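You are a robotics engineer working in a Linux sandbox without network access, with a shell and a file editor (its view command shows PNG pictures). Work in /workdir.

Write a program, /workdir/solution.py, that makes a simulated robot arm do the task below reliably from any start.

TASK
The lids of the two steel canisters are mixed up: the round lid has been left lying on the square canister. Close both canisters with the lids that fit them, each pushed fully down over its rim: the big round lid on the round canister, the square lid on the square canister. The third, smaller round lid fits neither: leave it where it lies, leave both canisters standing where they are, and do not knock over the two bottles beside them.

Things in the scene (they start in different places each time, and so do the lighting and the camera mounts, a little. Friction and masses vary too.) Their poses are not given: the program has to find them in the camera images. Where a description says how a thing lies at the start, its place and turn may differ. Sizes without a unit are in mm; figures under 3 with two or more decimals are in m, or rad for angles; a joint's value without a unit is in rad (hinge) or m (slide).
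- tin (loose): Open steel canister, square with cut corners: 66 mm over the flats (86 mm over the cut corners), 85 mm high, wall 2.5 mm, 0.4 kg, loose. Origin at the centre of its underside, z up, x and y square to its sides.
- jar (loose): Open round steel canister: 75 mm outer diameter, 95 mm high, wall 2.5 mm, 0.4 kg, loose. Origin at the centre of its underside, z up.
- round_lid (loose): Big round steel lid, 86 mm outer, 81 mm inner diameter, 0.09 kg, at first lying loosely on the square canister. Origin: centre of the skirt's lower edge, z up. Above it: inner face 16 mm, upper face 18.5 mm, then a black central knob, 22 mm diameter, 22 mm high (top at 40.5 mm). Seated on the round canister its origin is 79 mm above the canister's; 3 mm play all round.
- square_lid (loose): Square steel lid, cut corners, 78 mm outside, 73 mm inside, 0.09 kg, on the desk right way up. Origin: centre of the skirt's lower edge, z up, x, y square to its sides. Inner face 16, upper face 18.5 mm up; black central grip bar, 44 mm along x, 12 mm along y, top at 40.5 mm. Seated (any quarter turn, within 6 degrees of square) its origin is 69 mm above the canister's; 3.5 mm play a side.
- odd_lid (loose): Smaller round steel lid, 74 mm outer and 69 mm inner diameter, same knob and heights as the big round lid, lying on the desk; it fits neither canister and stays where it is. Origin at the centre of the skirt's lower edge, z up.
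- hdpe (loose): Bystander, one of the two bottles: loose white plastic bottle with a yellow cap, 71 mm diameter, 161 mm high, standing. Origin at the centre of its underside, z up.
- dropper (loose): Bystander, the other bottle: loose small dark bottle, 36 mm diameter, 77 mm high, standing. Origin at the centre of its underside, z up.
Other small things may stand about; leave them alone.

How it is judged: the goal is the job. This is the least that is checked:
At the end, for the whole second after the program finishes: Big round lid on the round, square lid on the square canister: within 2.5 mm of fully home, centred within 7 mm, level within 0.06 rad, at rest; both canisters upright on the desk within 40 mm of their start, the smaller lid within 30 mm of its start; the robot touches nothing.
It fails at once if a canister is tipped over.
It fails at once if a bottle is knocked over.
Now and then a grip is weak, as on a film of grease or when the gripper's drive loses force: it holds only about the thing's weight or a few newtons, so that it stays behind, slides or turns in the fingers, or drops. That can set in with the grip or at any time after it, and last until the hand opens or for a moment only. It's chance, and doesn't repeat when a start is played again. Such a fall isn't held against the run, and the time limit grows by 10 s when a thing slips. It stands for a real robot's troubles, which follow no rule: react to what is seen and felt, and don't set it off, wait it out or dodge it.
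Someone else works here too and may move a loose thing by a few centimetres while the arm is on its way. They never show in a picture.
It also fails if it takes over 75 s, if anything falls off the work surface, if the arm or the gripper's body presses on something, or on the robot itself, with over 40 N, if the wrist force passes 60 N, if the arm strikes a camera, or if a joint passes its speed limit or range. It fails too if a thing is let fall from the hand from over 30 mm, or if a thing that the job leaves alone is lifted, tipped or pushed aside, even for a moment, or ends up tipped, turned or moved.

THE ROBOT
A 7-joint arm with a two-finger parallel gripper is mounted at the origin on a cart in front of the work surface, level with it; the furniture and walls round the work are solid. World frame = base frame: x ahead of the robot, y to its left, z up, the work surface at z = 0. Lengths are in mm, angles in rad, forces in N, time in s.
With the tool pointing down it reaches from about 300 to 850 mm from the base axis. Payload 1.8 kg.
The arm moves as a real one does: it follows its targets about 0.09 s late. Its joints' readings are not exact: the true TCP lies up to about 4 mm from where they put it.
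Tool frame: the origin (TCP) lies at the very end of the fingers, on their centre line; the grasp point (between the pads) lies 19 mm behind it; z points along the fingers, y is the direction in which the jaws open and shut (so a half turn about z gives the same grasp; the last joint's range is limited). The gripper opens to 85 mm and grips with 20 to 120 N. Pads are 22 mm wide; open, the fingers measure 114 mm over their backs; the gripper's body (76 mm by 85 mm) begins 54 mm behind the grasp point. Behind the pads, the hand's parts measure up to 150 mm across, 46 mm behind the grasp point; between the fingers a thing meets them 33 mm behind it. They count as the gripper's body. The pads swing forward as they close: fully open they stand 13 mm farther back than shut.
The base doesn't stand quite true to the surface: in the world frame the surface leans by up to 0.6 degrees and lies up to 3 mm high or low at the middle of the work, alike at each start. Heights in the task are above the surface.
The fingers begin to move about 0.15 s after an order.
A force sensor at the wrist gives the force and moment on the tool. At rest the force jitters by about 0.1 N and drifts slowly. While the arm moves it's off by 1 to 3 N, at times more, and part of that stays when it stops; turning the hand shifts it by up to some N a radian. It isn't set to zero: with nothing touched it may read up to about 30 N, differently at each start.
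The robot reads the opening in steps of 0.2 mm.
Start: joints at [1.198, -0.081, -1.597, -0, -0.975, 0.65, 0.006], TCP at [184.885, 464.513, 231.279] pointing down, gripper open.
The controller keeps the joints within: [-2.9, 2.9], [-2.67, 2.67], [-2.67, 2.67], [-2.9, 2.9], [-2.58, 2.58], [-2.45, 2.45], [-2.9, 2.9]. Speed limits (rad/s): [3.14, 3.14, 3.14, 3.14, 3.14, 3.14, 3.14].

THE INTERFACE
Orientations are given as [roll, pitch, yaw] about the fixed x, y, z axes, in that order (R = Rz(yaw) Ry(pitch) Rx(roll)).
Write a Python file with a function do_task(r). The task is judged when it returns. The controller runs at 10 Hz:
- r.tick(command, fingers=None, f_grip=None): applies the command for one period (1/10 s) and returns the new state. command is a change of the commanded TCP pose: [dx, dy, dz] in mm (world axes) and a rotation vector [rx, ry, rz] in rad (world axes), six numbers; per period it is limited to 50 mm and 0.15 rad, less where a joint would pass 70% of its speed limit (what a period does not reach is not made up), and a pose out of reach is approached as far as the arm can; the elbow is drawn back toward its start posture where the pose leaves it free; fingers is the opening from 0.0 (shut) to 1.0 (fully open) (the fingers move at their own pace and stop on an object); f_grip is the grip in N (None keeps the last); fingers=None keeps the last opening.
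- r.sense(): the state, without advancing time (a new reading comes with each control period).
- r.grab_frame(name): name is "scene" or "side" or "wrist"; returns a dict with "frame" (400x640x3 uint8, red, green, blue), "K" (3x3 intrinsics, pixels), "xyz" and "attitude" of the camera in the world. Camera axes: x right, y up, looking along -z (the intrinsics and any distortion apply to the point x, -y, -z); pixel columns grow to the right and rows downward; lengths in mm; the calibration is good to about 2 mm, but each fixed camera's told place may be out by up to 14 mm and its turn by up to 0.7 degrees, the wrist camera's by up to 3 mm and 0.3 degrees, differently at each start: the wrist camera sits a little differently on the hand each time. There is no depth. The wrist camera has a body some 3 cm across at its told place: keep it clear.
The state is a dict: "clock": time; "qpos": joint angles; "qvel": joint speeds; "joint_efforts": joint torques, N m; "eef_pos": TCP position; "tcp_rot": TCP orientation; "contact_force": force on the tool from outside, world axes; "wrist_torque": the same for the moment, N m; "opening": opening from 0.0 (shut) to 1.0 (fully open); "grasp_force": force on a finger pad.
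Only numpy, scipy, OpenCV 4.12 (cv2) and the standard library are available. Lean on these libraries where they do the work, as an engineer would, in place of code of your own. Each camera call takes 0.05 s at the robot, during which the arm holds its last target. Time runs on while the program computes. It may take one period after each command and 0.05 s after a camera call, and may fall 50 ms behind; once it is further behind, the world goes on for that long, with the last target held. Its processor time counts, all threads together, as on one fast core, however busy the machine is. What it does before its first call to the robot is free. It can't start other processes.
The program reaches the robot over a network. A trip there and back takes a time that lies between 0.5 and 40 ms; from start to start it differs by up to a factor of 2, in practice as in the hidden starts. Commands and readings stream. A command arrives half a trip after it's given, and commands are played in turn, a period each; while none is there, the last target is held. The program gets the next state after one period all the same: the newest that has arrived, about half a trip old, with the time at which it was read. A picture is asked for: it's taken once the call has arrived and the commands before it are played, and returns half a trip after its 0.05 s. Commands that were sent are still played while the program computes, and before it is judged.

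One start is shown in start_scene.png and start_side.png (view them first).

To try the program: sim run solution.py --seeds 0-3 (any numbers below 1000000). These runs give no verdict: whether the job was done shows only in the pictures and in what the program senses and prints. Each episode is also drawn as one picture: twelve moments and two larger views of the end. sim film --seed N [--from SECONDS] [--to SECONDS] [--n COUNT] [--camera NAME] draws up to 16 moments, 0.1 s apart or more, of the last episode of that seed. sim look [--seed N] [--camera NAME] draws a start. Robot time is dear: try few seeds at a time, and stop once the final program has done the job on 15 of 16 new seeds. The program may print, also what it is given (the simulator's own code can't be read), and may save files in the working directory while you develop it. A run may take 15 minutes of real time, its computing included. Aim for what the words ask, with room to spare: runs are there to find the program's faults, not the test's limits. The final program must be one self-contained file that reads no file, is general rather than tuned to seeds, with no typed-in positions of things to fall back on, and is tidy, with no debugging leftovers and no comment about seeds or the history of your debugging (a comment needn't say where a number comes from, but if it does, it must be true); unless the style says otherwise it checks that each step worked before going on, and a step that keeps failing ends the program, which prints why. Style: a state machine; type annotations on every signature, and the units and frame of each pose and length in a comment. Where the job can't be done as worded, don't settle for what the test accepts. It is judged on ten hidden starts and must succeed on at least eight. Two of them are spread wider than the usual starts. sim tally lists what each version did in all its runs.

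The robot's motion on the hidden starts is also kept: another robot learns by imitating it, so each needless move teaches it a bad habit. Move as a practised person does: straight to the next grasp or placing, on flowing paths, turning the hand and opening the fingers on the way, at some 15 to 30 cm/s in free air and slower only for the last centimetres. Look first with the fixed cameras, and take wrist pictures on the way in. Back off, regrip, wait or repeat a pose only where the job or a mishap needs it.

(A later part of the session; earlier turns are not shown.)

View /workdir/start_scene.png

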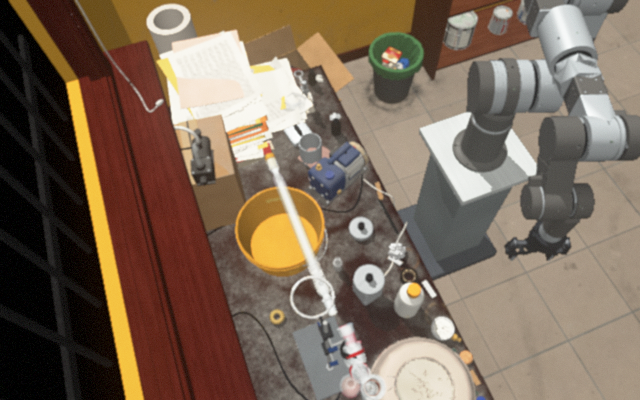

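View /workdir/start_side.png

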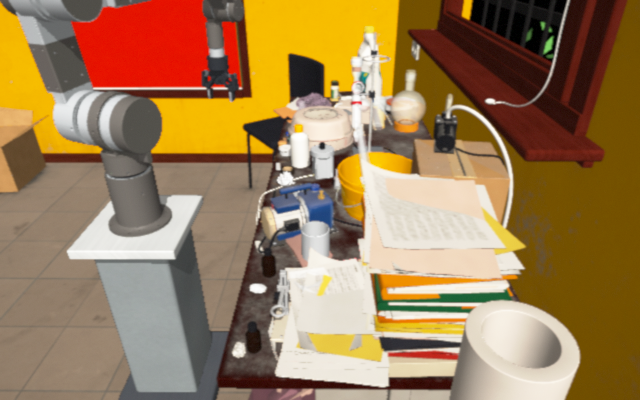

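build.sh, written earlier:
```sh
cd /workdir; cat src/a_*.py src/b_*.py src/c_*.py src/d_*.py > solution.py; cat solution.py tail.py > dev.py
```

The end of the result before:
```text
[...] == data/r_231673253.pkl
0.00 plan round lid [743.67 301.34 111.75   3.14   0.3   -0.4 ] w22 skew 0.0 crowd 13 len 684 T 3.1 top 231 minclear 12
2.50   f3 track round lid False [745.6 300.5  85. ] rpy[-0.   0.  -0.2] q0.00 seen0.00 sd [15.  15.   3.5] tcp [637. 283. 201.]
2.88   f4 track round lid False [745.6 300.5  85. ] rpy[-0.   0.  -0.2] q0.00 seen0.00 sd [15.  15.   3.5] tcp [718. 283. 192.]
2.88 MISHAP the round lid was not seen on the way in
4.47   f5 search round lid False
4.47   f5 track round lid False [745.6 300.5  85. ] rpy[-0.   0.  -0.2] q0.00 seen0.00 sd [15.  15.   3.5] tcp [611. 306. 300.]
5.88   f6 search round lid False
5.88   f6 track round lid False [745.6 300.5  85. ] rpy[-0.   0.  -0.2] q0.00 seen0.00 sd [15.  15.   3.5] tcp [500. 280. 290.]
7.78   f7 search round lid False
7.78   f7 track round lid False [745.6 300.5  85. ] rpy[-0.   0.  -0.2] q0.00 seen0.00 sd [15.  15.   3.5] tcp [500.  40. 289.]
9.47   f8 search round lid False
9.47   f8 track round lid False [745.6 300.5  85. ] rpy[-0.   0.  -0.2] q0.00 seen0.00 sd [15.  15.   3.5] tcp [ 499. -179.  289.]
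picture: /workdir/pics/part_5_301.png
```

```bash
cd /workdir && export OPENBLAS_NUM_THREADS=1; python3 - <<'E'
import pickle
from solution import *
ims=[]
for f in ('data/r_231673397.pkl','data/r_231673253.pkl'):
    F=pickle.load(open(f,'rb'))['frames']; v=View(F[0]); P,w,d=survey(View(F[0]),View(F[1]))
    im=cv2.resize(F[0]['frame'][...,::-1],None,fx=3,fy=3,interpolation=cv2.INTER_CUBIC)
    for s,p in P.items():
        u=(v.project(p[:3,3]+[0,0,s.top])*3).astype(int); cv2.putText(im,s.name,tuple(u.tolist()),0,.5,(0,255,0),1); print(s.name,p[:3,3].round())
    ims.append(im[200:1200,600:1500])
cv2.imwrite('pics/s.png',np.hstack(ims))
E
```

View /workdir/pics/s.png

```text
round lid [ 491. -238.   85.]
square lid [737. 266.   0.]
small lid [481. 136.   0.]
round canister [492. 415.  -0.]
round lid [746. 301.  85.]
square lid [ 632. -178.    0.]
small lid [513.  63.   0.]
round canister [574. 281.   0.]
```

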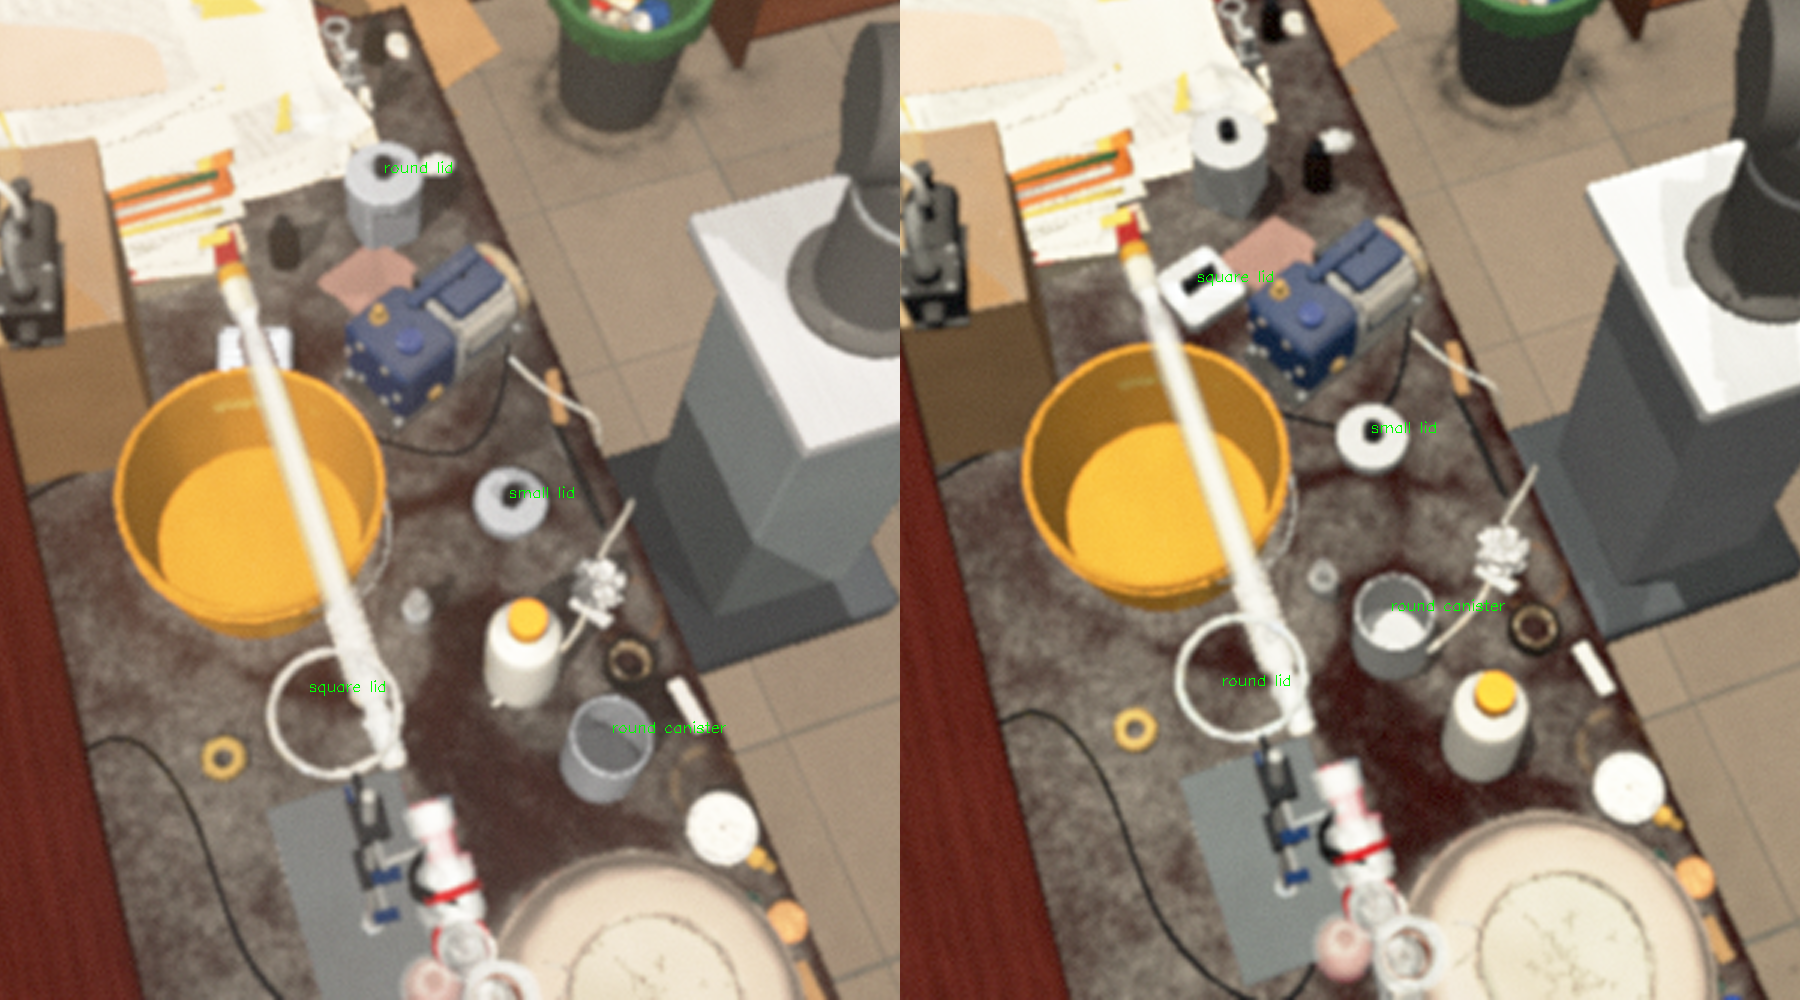

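```bash
cd /workdir && time sim look --seed 301 --camera scene; sim look --seed 301 --camera side; python3 -c "
import cv2,glob,pickle,numpy as np
F=pickle.load(open('data/r_231673397.pkl','rb'))['frames']
for f in sorted(glob.glob('pics/*look*301*')+glob.glob('pics/start*301*')):
    i=cv2.imread(f); print(f,i.shape, i.shape[0]==400 and [np.abs(i[...,::-1].astype(int)-F[k]['frame']).mean() for k in (0,1)])
D=[pickle.load(open(f,'rb')) for f in sorted(glob.glob('data/p_*.pkl'))]
for n in ('scene','side'): print(np.std([d[n]['xyz'] for d in D],0),np.std([d[n]['attitude'] for d in D],0),np.std([d[n]['K'][0][0] for d in D]))
"; ls -t pics | head -3; cat common.py | head -20; ls *.py
```

```text
picture: /workdir/pics/look_3.png
picture: /workdir/pics/look_4.png
[12.46042601 12.36219482 12.44783588] [0.01133299 0.00809132 0.02659027] 0.0
[12.32864265 12.69066029 12.3211637 ] [0.01555597 0.01738572 0.01556643] 0.0
look_4.png
look_3.png
s.png
import numpy as np, pickle, glob, cv2
from scipy.spatial.transform import Rotation as Rot
def camR(f): return Rot.from_euler('xyz',f['attitude']).as_matrix()@np.diag([1,-1,-1])
def proj(f,P):
    q=(np.asarray(P,float)-f['xyz'])@camR(f); K=np.array(f['K'])
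    return q[...,:2]/q[...,2:]*K[0,0]+K[:2,2]
def back(f,uv,z):
    K=np.array(f['K']); d=camR(f)@np.array([(uv[0]-K[0,2])/K[0,0],(uv[1]-K[1,2])/K[0,0],1]); return f['xyz']+d*(z-f['xyz'][2])/d[2]
def ortho(f,z,x0=250,x1=800,y0=-500,y1=550,s=1.5):
    X,Y=np.meshgrid(np.arange(x1,x0,-s),np.arange(y1,y0,-s),indexing='ij')
    uv=proj(f,np.stack([X,Y,X*0+z],-1)).astype(np.float32)
    return cv2.remap(f['frame'],uv[...,0],uv[...,1],cv2.INTER_CUBIC)
def load(): return [pickle.load(open(p,'rb')) for p in sorted(glob.glob('data/p_*.pkl'))]
def save(n,im): cv2.imwrite(n,im[...,::-1])
def tri(obs):
    A=np.zeros((3,3));b=np.zeros(3);rs=[]
    for f,uv in obs:
        d=back(f,uv,0)-f['xyz'];d/=np.linalg.norm(d);M=np.eye(3)-np.outer(d,d);A+=M;b+=M@f['xyz']
    p=np.linalg.solve(A,b);return p.round(1),[np.round(proj(f,p)-uv,1) for f,uv in obs]
def draw(m,view,shape,pose,im,s=1,off=(0,0),col=(0,255,0)):
common.py
cpu.py
dev.py
devi.py
e.py
ed.py
inj.py
kin.py
kin2.py
probe.py
show.py
solution.py
survey.py
survey2.py
t1.py
t10.py
t11.py
t12.py
t13.py
t14.py
t15.py
t16.py
t17.py
t18.py
t19.py
t2.py
t20.py
t21.py
t3.py
t4.py
t5.py
t5b.py
t6.py
t7.py
t8.py
t9.py
tail.py
v.py

real	0m2.632s
user	0m0.045s
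sys	0m0.020s
```

```bash
cd /workdir && export OPENBLAS_NUM_THREADS=1; python3 -c "
import cv2,glob,pickle,numpy as np
F=pickle.load(open('data/r_231673397.pkl','rb'))['frames']
for k,f in enumerate(['pics/look_3.png','pics/look_4.png']):
    i=cv2.imread(f); print(f,i.shape, i.shape[0]==400 and np.abs(i[...,::-1].astype(int)-F[k]['frame']).mean())
"; cat probe.py
```

```text
pics/look_3.png (400, 640, 3) 2.2950299479166665
pics/look_4.png (400, 640, 3) 0.8991627604166667
import numpy as np, pickle, time, os
def do_task(r):
    s=r.sense(); d={'s':s}
    for n in ('scene','side','wrist'):
        d[n]=r.grab_frame(n)
    pickle.dump(d,open('/workdir/data/p_%d.pkl'%(time.time_ns()//1000000),'wb'))
```

```bash
cd /workdir && mkdir -p looks; for s in $(seq 400 499); do for c in scene side; do f=$(sim look --seed $s --camera $c | sed 's/picture: //'); mv $f looks/${s}_$c.png; done; done; ls looks | wc -l
export OPENBLAS_NUM_THREADS=1; cat > reg.py <<'E'
from common import *
D=load(); sift=cv2.SIFT_create(); bf=cv2.BFMatcher(); out=[]
ref={}
for n in ('scene','side'):
    m=np.mean([np.r_[d[n]['xyz']/500,d[n]['attitude']] for d in D],0); f=min((d[n] for d in D),key=lambda f:np.linalg.norm(np.r_[f['xyz']/500,f['attitude']]-m))
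    ref[n]=(f,*sift.detectAndCompute(cv2.cvtColor(f['frame'],cv2.COLOR_RGB2GRAY),None))
for s in range(400,500):
    d={'seed':s}
    for n in ('scene','side'):
        f,k0,d0=ref[n]; im=cv2.imread('looks/%d_%s.png'%(s,n))[...,::-1].copy(); k,de=sift.detectAndCompute(cv2.cvtColor(im,cv2.COLOR_RGB2GRAY),None)
        M=[a for a,b in bf.knnMatch(d0,de,k=2) if a.distance<.75*b.distance]
        P=np.array([back(f,k0[a.queryIdx].pt,80) for a in M]); U=np.array([k[a.trainIdx].pt for a in M]); ok=(P[:,0]>330)&(P[:,0]<950)&(np.abs(P[:,1])<900)
        R=camR(f).T; rv=cv2.Rodrigues(R)[0]; tv=(-R@f['xyz'])[:,None]
        from scipy.optimize import least_squares
        g=lambda x:dict(f,xyz=f['xyz']+x[:3],attitude=np.array(f['attitude'])+x[3:]/1000)
        r=least_squares(lambda x:np.r_[(proj(g(x),P[ok])-U[ok]).ravel(),x[:3]/8],np.zeros(6),loss='soft_l1')
        d[n]=dict(g(r.x),frame=im)
    out.append(d)
extra=[pickle.load(open(f,'rb'))['frames'] for f in ('data/r_231673397.pkl','data/r_231673253.pkl','data/r_228711109.pkl','data/r_228710860.pkl','data/r_229690702.pkl','data/r_229348175.pkl')]
out=[{'scene':F[0],'side':F[1],'seed':s} for F,s in zip(extra,(301,306,111,113,125,123))]+[{'scene':d['scene'],'side':d['side'],'seed':i} for i,d in enumerate(D)]+out
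pickle.dump(out,open('data/starts.pk','wb'))
E
python3 reg.py; cat > t22.py <<'E'
from common import *
import solution as m,sys
S=pickle.load(open('data/starts.pk','rb')); res=[]
for d in S:
    v=m.View(d['scene']); P,w,dk=m.survey(m.View(d['scene']),m.View(d['side']))
    res.append({s.name:v.project(p[:3,3]+[0,0,s.top]) for s,p in P.items()}|{'white':v.project(np.r_[w,161]) if w is not None else np.zeros(2),'dark':v.project(np.r_[dk,40])})
pickle.dump(res,open('data/res.pk','wb'))
ims=[]
for d,r in zip(S,res):
    row=[]
    for n in ('round lid','square lid','round canister','white'):
        row.append(cv2.resize(cv2.getRectSubPix(d['scene']['frame'],(44,44),tuple(map(float,r[n]))),(66,66),interpolation=cv2.INTER_CUBIC))
    im=np.hstack(row+[np.zeros((66,5,3),np.uint8)]); cv2.putText(im,str(d['seed']),(1,10),0,.4,(0,255,0),1); ims.append(im)
ims+=[ims[0]*0]*(-len(ims)%7)
save('pics/s.png',np.vstack([np.hstack(ims[i:i+7]) for i in range(0,len(ims),7)]))
E
python3 t22.py
```

View /workdir/pics/s.png

```text
200
```

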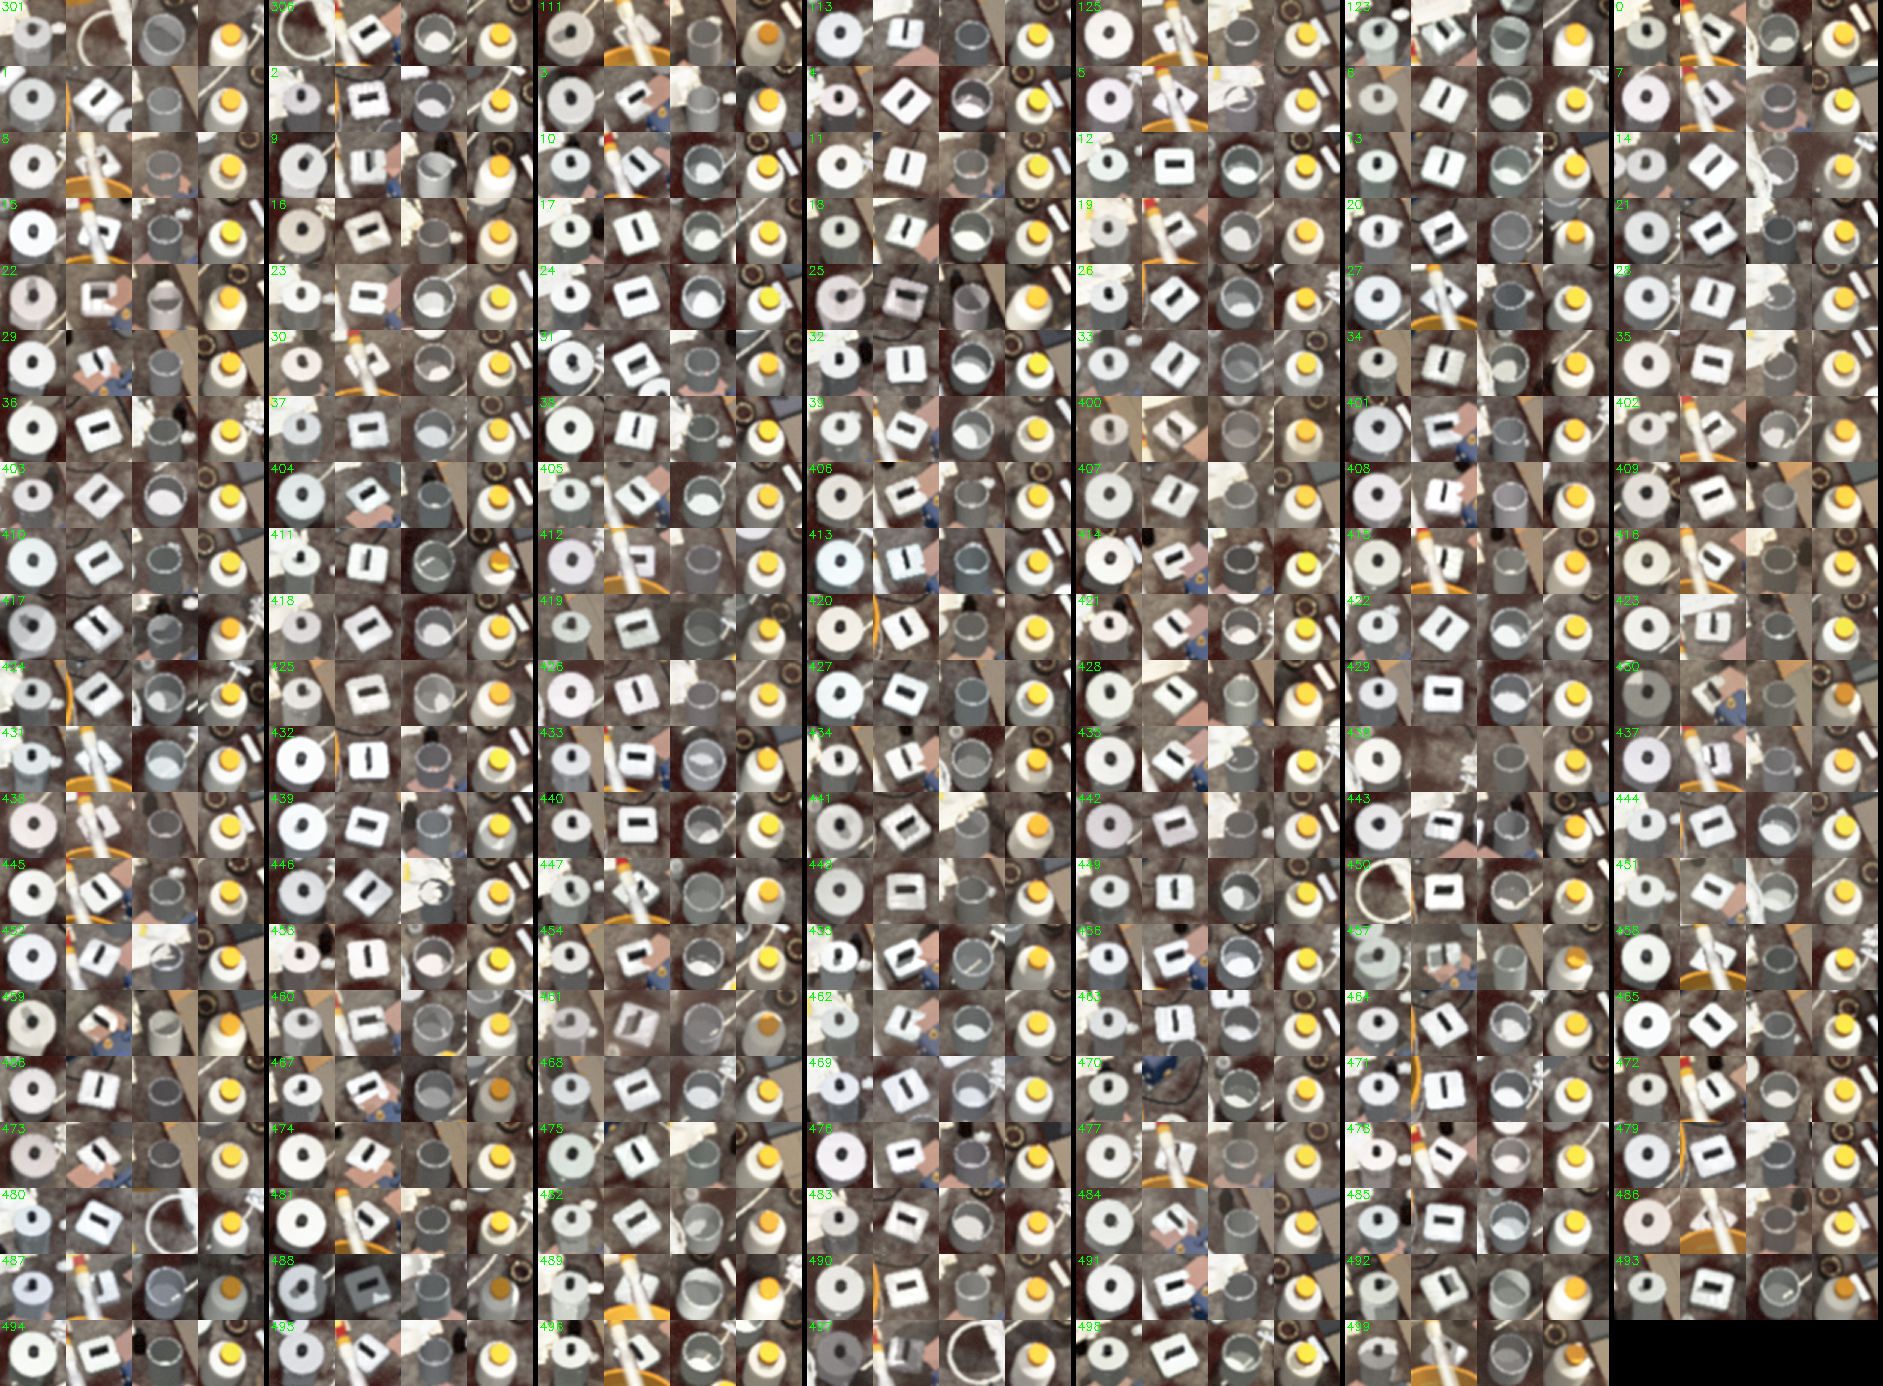

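```bash
cd /workdir && export OPENBLAS_NUM_THREADS=1; python3 - <<'E'
from common import *
S={d['seed']:d for d in pickle.load(open('data/starts.pk','rb'))}
F=pickle.load(open('data/r_231673253.pkl','rb'))['frames']
a=np.hstack([cv2.resize(S[s]['scene']['frame'][80:360,230:470],(480,560),interpolation=cv2.INTER_CUBIC) for s in (436,470,480,497)])
b=np.hstack([F[i]['frame'] for i in (4,5,8)])
save('pics/s.png',np.vstack([a,b]))
E
```

View /workdir/pics/s.png

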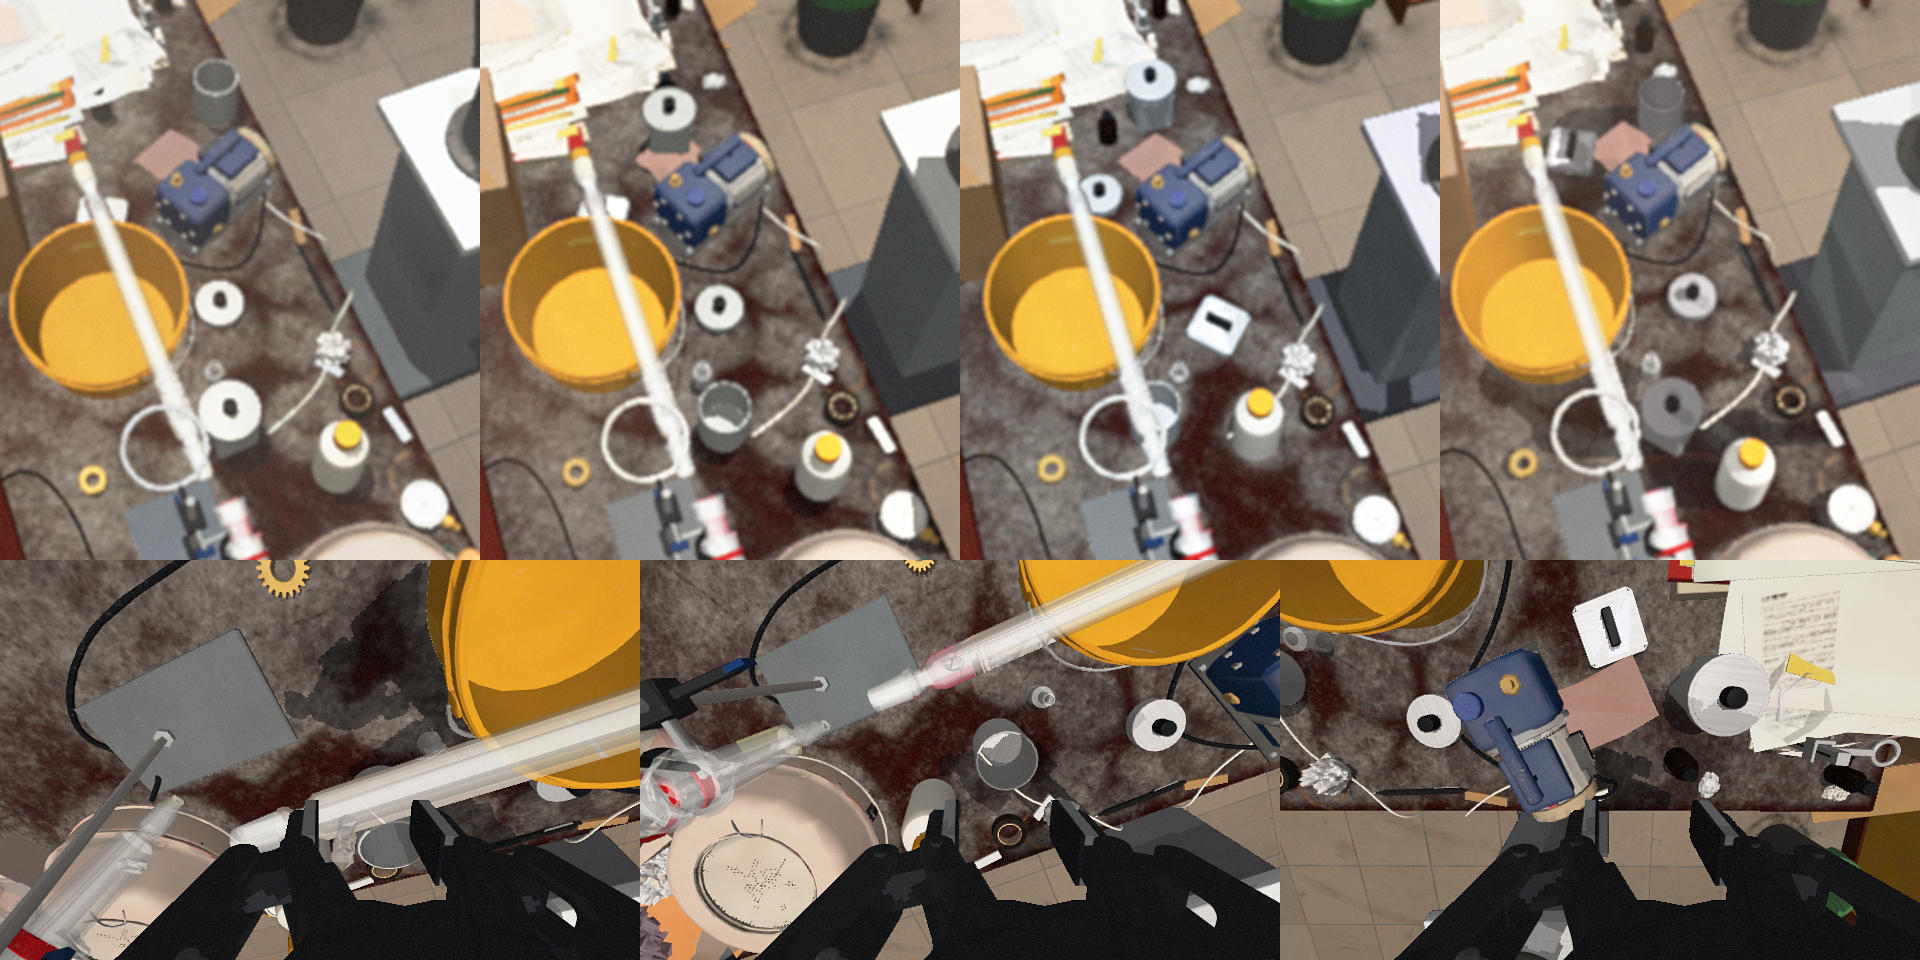

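```bash
cd /workdir && export OPENBLAS_NUM_THREADS=1; python3 - <<'E'
from common import *
D=load(); d=D[1]
im=cv2.resize(d['side']['frame'],None,fx=3,fy=3,interpolation=cv2.INTER_CUBIC)
# ring centre in each scene picture
import solution as m
for z in (300,400,450,500,550,600):
    P=[]
    for e in D[:40:4]:
        g=cv2.cvtColor(e['scene']['frame'],cv2.COLOR_RGB2GRAY).astype(np.float32); k=np.zeros((55,55),np.float32); cv2.circle(k,(27,27),21,1,2); k-=k.mean()
        r=cv2.filter2D(g,-1,k)[265:330,280:345]; v,u=np.unravel_index(r.argmax(),r.shape); P.append(back(e['scene'],(u+280,v+265),z))
    p=np.median(P,0); print(z,p.round(),np.std(P,0).round(), 21*np.linalg.norm(p-d['scene']['xyz'])/d['scene']['K'][0][0])
    u=(proj(d['side'],p)*3).astype(int); cv2.circle(im,tuple(u.tolist()),3,(0,255,0),-1); cv2.putText(im,str(z),(int(u[0])+60,int(u[1])),0,.4,(0,255,0))
print(d['scene']['xyz'])
save('pics/s.png',cv2.resize(im[:500,800:1500],None,fx=2,fy=2))
E
```

View /workdir/pics/s.png

```text
300 [733. 375. 300.] [7. 9. 0.] 49.94207971635911
400 [738. 406. 400.] [6. 8. 0.] 45.66163734302238
450 [740. 422. 450.] [6. 8. 0.] 43.52650332821754
500 [741. 437. 500.] [6. 8. 0.] 41.39140323495192
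550 [743. 452. 550.] [6. 8. 0.] 39.256342598067704
600 [745. 468. 600.] [7. 7. 0.] 37.121328225654324
[ 783.16346752  717.05475932 1473.98061611]
```

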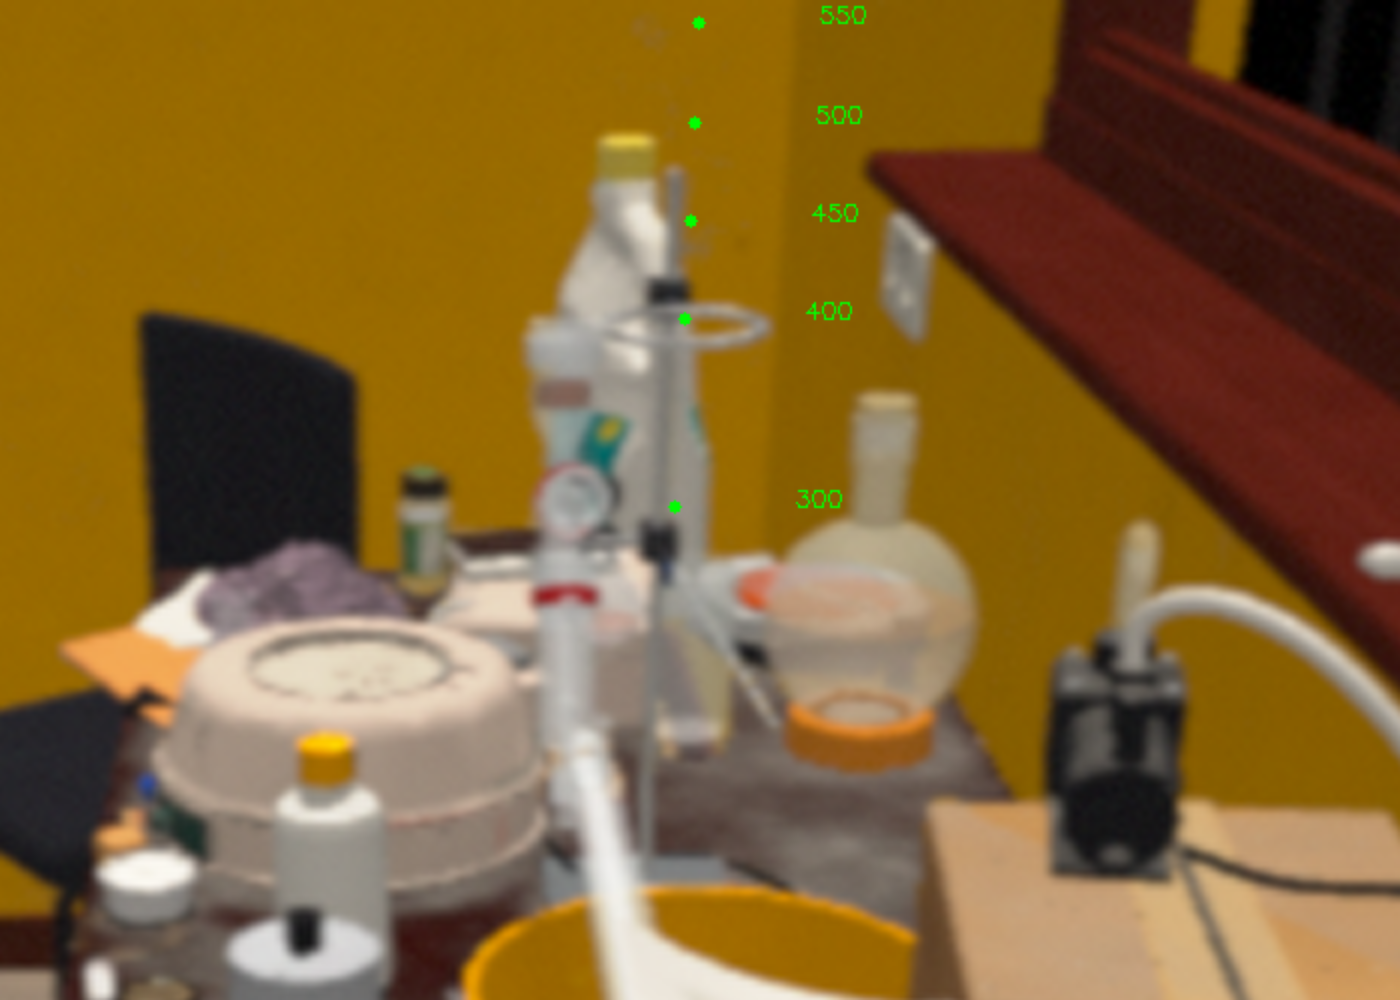

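```bash
cd /workdir && export OPENBLAS_NUM_THREADS=1; cat > e.py <<'E'
from ed import *
sub(A,[("""FIXTURES = np.array([
    GLASS_TUBE,
""","""STAND_RING = block(738, 405, 397, 397, radius=46, coat=5)
FIXTURES = np.array([
    GLASS_TUBE,
    STAND_RING,
""")])
rep(B,"def survey(","def wall_mottle(",'''def survey(scene: View, side: View) -> tuple[dict[Shape, Estimate], Array | None, Array]:
    """Rough poses of the lids and the round canister, and the places of both bottles (world).

    Every shape gets several candidates; the best set in which no two share a spot is taken.
    """
    white = find_white_bottle(scene, WORK_AREA)
    heights = {ROUND_LID: TIN.top, SQUARE_LID: 0.0, ODD_LID: 0.0, JAR: 0.0}     # mm
    fits, scores, spots = [], [], []
    for shape, z in heights.items():
        count = 30 if shape is SQUARE_LID else 9    # half hidden, its outline is a faint one
        found = [fit(scene, shape, pose, Estimate(pose, spread(10, 1, 0.005, 0.2)), (2.5, 1.5))
                 for pose in candidates(scene, shape, WORK_AREA, z, count)]
        spot = scene.project(np.array([transform(e.pose, np.array([0, 0, shape.top])) for e in found]))
        score = np.array([e.quality + appearance(scene, side, shape, e.pose) for e in found])
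        # The stand's ring and the white bottle's shoulder look like round rims.
        score -= np.interp(np.linalg.norm(spot - scene.project(STAND_RING[:3]), axis=1), (11, 20), (0.6, 0))
        if white is not None:
            score -= np.linalg.norm(spot - scene.project(np.r_[white, 0.7 * WHITE_BOTTLE[1]]), axis=1) < 14
        fits.append(found)
        scores.append(score)
        spots.append(spot)
    picks = np.indices([len(found) for found in fits]).reshape(len(fits), -1)
    total = sum(score[pick] for score, pick in zip(scores, picks))
    for i, j in zip(*np.triu_indices(len(fits), 1)):
        total -= np.linalg.norm(spots[i][picks[i]] - spots[j][picks[j]], axis=1) < 17
    chosen = {shape: found[pick] for shape, found, pick in zip(heights, fits, picks[:, total.argmax()])}
    for shape, e in chosen.items():
        scene.hide(cylinder_points(e.pose[:2, 3], shape.radius - 8, 0, e.pose[2, 3] + shape.top), 0)
    return chosen, white, find_dark_bottle(scene)


def appearance(scene: View, side: View, shape: Shape, pose: Pose) -> float:
    """Evidence beyond its edges that a thing is at this pose; a lid is bright grey with a dark grip."""
    if not shape.grip:
        return 0.5 * side_support(side, pose) - 1.5 * wall_mottle(scene, pose)
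    face = np.c_[0.75 * shape.outline.points, np.full(len(shape.outline.points), LID_FACE)]
    light, blue = np.median(sample(scene.tones, scene.project(transform(pose, face))), axis=0)
    contrast = light - grip_brightness(scene, shape, pose)
    return float(0.2 * np.clip(light - 5.0, -0.5, 0.4) - 1.5 * abs(blue) + 0.25 * np.clip(contrast, 0, 0.8))


''')
sub(D,[("""        poses, self.white_bottle, self.dark_bottle = survey(scene, side)
""","""        fits, self.white_bottle, self.dark_bottle = survey(scene, side)
        poses = {shape: estimate.pose for shape, estimate in fits.items()}
"""),
("""        self.white_bottle_checked = False
        self.scene_shift""","""        self.square_lid_hidden = fits[SQUARE_LID].quality < GOOD_FIT    # from the scene camera
        self.white_bottle_checked = False
        self.scene_shift"""),
("""        if shape is ROUND_LID and self.tin_covered:
            self.things[TIN].pose[:2, 3] = new.pose[:2, 3]
        thing.estimate, thing.seen_from = new, tcp
        return True
""",'''        self.record(shape, new, tcp)
        return True

    def record(self, shape: Shape, estimate: Estimate, tcp: Pose) -> None:
        """Take a thing's pose from the wrist picture made at this TCP pose."""
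        self.things[shape] = Thing(shape, estimate, tcp)
        if shape is ROUND_LID and self.tin_covered:
            self.things[TIN].pose[:2, 3] = estimate.pose[:2, 3]
        if shape is SQUARE_LID:
            self.square_lid_hidden = False
'''),
("""            thing.pose[:2, 3] += self.scene_shift
""","""            if thing.seen_from is None:
                thing.pose[:2, 3] += self.scene_shift
"""),
("""        bench.check_white_bottle(view)
""","""        bench.check_white_bottle(view)
        if bench.square_lid_hidden:
            bench.search(view, tcp, SQUARE_LID, fallen=False)
"""),
("""        out_of_range = np.abs(hands[:, 5] - bearing(hands)) > WRIST_RANGE
""","""        wrists = hands[:, :3] + LINKS[-2:, 2].sum() * backs
        out_of_range = ((np.abs(hands[:, 5] - bearing(hands)) > WRIST_RANGE)
                        | (np.hypot(wrists[:, 0], wrists[:, 1]) > WRIST_REACH))
"""),
("""        if target.grip:
            ways = -Rotation.from_euler("xyz", hands[:, 3:]).as_matrix()[:, :, 2]
""","""        backs = -Rotation.from_euler("xyz", hands[:, 3:]).as_matrix()[:, :, 2]
        if target.grip:
            ways = backs
""")])
rep(D,"    def search(","# ------------------------------------------------------------",'''    def search(self, view: View, tcp: Pose, shape: Shape, fallen: bool = True) -> bool:
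        """Look for the thing anywhere in a picture and take its pose; False if it is not seen.

        A lid that may have `fallen` can lie tilted, and on top of something else than before.
        """
        area = np.clip(around(view.camera[:2, 3], 340.0), *WORK_AREA)
        fits = [fit(view, shape, pose, loose_prior(shape, pose, 3.5, 0.008))
                for pose in candidates(view, shape, area, self.things[shape].pose[2, 3], 5)]
        fits = [e for e in fits if e.quality > 0.65 and e.seen > 0.4]
        if shape.grip and fallen:
            reaches = (12.0, 8.0, 6.0, 4.0, 3.0, 2.0)   # pixels
            tilted = [fit(view, shape, pose, loose_prior(shape, pose, 20.0, 0.25), reaches)
                      for z in (-15.0, 10.0, 35.0, 70.0, 90.0, 115.0)     # mm
                      for pose in candidates(view, shape, area, z, 4)]
            supports = self.obstacles(shape)
            fits += [e for e in tilted if e.quality > 0.6 and e.seen > 0.6 and tilt_of(e.pose) < 0.8
                     and (e.pose[2, 3] < 40 or distance_to(supports, e.pose[:3, 3]) < 25)]
        found = self.best_of(view, shape, fits)
        if found is not None:
            found.covariance += spread(2, 2, 0.01, 0)
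            self.record(shape, found, tcp)
        return found is not None


''')
sub(C,[("MARGIN = 22.0 ","WRIST_REACH = 790.0     # farthest from the base axis that the wrist goes, short of the window sill (mm)\nMARGIN = 22.0 ")])
sub('tail.py',[("def _se(s,v,view,tcp,sh):","def _se(s,v,view,tcp,sh,*a):")])
sub('t22.py',[("v.project(p[:3,3]+","v.project(p.pose[:3,3]+"),("    res.append(","    Q.append((round(P[m.SQUARE_LID].quality,2),d['seed'],P[m.SQUARE_LID].pose[:2,3].round().tolist()))\n    res.append("),("res=[]","res=[];Q=[]"),("pickle.dump(res","print(sorted(Q)[:32]);pickle.dump(res")])
E
python3 e.py; sh build.sh; python3 t22.py
```

View /workdir/pics/s.png

```text
[(0.2, 436, [420.0, 496.0]), (0.33, 486, [699.0, -128.0]), (0.34, 470, [481.0, 201.0]), (0.35, 111, [670.0, -136.0]), (0.36, 301, [508.0, 35.0]), (0.38, 499, [680.0, -138.0]), (0.39, 125, [694.0, -174.0]), (0.4, 447, [675.0, -169.0]), (0.41, 8, [668.0, -119.0]), (0.45, 489, [685.0, -155.0]), (0.46, 30, [670.0, -175.0]), (0.47, 5, [689.0, -156.0]), (0.47, 27, [680.0, -132.0]), (0.48, 477, [678.0, -161.0]), (0.5, 431, [679.0, -151.0]), (0.5, 458, [685.0, -141.0]), (0.52, 15, [660.0, -154.0]), (0.53, 412, [665.0, -141.0]), (0.53, 430, [578.0, -171.0]), (0.56, 438, [674.0, -161.0]), (0.56, 459, [552.0, -189.0]), (0.59, 481, [647.0, -148.0]), (0.61, 0, [655.0, -142.0]), (0.62, 457, [546.0, -208.0]), (0.63, 415, [661.0, -157.0]), (0.65, 496, [662.0, -142.0]), (0.66, 29, [536.0, -216.0]), (0.66, 416, [646.0, -147.0]), (0.66, 437, [658.0, -154.0]), (0.66, 484, [534.0, -206.0]), (0.66, 495, [644.0, -185.0]), (0.67, 10, [631.0, -154.0])]
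```

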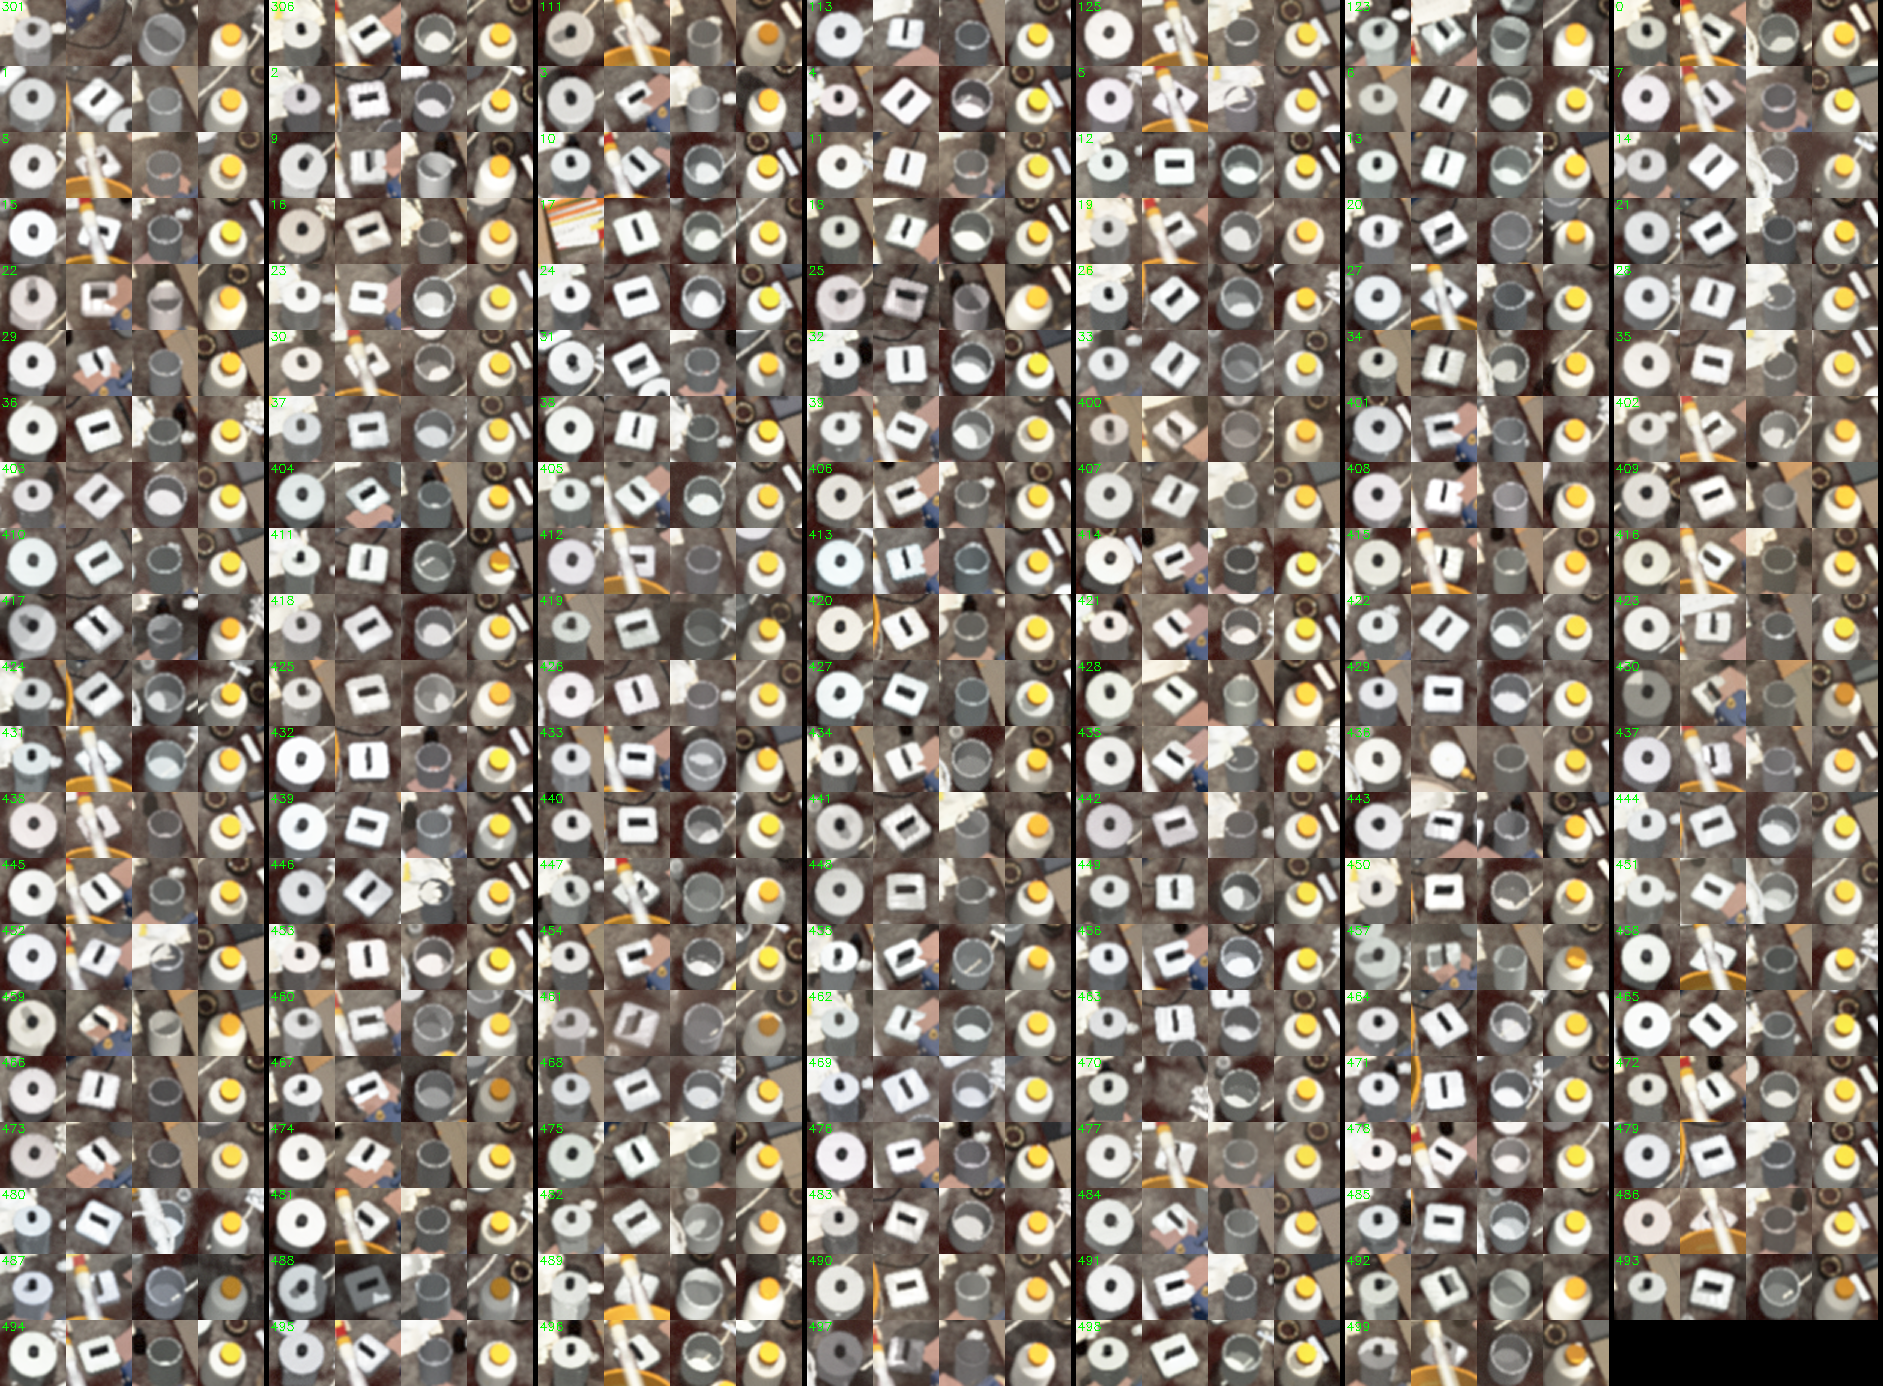

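```bash
cd /workdir && export OPENBLAS_NUM_THREADS=1; cp data/res.pk data/res0.pk; cat > e.py <<'E'
from ed import *
sub(B,[("""        fits.append(found)
        scores.append(score)
""","""        fits.append(found)
        scores.append(score * (0.4 if shape is ODD_LID else 1.0))   # it may be out of sight altogether
""")])
sub(D,[("""        others = [self.things[s].pose[:2, 3] for s in ((ODD_LID,) if shape.grip else (JAR, TIN, ODD_LID))
                  if s is not shape and pose[2, 3] < 10]
""","""        others = [self.things[s].pose[:2, 3] for s in LOOKALIKES[shape] if pose[2, 3] < 10]
"""),
("""

@dataclass
class Thing:""","""LOOKALIKES = {ROUND_LID: (ODD_LID,), SQUARE_LID: (), JAR: (TIN, ODD_LID), TIN: (JAR,)}


@dataclass
class Thing:""")])
E
python3 e.py; sh build.sh; python3 t22.py >/dev/null; cat > t23.py <<'E'
import pickle,glob,re,time
from solution import *
S=pickle.load(open('data/starts.pk','rb'))
for d,a,b in zip(S,*[pickle.load(open(f,'rb')) for f in ('data/res0.pk','data/res.pk')]):
    for n in ('round lid','square lid','round canister'):
        if np.linalg.norm(a[n]-b[n])>3: print('changed',d['seed'],n,a[n].round(),b[n].round())
hit=bad=n=0;T=[]
for f in sorted(glob.glob('data/r_*.pkl')):
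    L=pickle.load(open(f,'rb')); F=L['frames']
    tr=[p for fr in F for nm,p,ok in fr['draw'] if nm=='square lid' and ok and 'clear' in fr]
    line=''
    for i,fr in enumerate(F):
        if 'clear' not in fr or any(nm.startswith('square') for nm,_,_ in fr['draw']): continue
        B=Bench.__new__(Bench); B.white_bottle=None; B.tin_covered=False
        B.things={SQUARE_LID:Thing(SQUARE_LID,loose_prior(SQUARE_LID,make_pose((500,0,0)),3,.01))}
        v=View(fr); v.clear=np.unpackbits(fr['clear']).reshape(400,640); t=time.process_time()
        ok=B.search(v,np.eye(4),SQUARE_LID,fallen=False); T.append(time.process_time()-t)
        e=B.things[SQUARE_LID].estimate
        good=ok and tr and gap(e.pose,tr[0])<45
        line+='+' if good else '.' if not ok else ' BAD(f%d %s q%.2f s%.2f) '%(i,e.pose[:3,3].round(),e.quality,e.seen)
    print(f[5:],tr[0][:2,3].round() if tr else None,line)
print(np.median(T))
E
python3 t23.py
```

```text
changed 301 square lid [350. 208.] [369. 234.]
changed 17 round lid [246. 151.] [308. 134.]
changed 436 square lid [439. 331.] [338. 231.]
changed 470 square lid [381. 251.] [349. 233.]
r_226657179.pkl [540.  85.] ....++......
r_226957924.pkl [529. 112.] ...+..
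r_226957969.pkl [ 648. -159.] ++.+..
r_226958019.pkl [ 597. -190.] ...++++
r_226958422.pkl [ 647. -169.] ...++
r_227614689.pkl [ 648. -170.] ....+++
r_227615113.pkl [529. 112.] +..++.
r_227615179.pkl [ 598. -193.] ....++++
r_227616252.pkl [533. 143.] ......
r_227699197.pkl [ 670. -158.] ...+++
r_227706007.pkl [500. 166.] .+.....
r_227875534.pkl [ 656. -157.] ..+...
r_227875595.pkl [523. 169.] .+++..
r_227875622.pkl [ 612. -156.] ...++++
r_227875792.pkl [519.  90.] .+....
r_227934271.pkl [500.  69.] ...++.
r_227941680.pkl [ 631. -166.] ....+.+
r_227949217.pkl [ 557. -227.] ......
r_227957524.pkl [512.  81.] ++++..
r_228103041.pkl [533. 143.] .......
r_228103480.pkl [ 648. -171.] ......+++
r_228204086.pkl [ 670. -159.] ...++++
r_228204263.pkl [500. 166.] .+........
r_228306501.pkl None  BAD(f3 [525. 113.  -4.] q0.94 s0.87) .. BAD(f9 [525. 112.  -3.] q0.91 s1.00)  BAD(f10 [525. 111.  -4.] q0.89 s1.00) 
r_228307256.pkl [ 599. -189.] .......+++
r_228710610.pkl [474. 123.] +++.+..
r_228710860.pkl [ 539. -275.] ....++
r_228711109.pkl [ 676. -140.] ....++
r_228711742.pkl [530. 131.] ++++..
r_228979243.pkl [ 673. -138.] ....++
r_229041928.pkl None ..................
r_229189656.pkl [ 539. -275.] ....++.+
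r_229189767.pkl [474. 123.] ++....+....
r_229348132.pkl [ 560. -188.] ....++
r_229348175.pkl [ 609. -296.] ...+..
r_229348378.pkl [ 669. -141.] ....+++
r_229348542.pkl [ 662. -184.] ....++
r_229689875.pkl [ 661. -184.] ....++
r_229690702.pkl [ 717. -142.] .....+
r_229690870.pkl [ 603. -206.] ..++...
r_230127483.pkl [ 716. -142.] .....+
r_230127861.pkl [ 669. -141.] ....+++
r_230537303.pkl [ 683. -166.] ....+.+
r_231132386.pkl [ 683. -166.] ....+.+
r_231236437.pkl [ 673. -138.] ....++
r_231673253.pkl None .... BAD(f7 [ 623. -174.   -1.] q0.97 s1.00)  BAD(f8 [ 621. -174.   -3.] q0.97 s1.00) 
r_231673397.pkl None .......
0.04704490900000102
```

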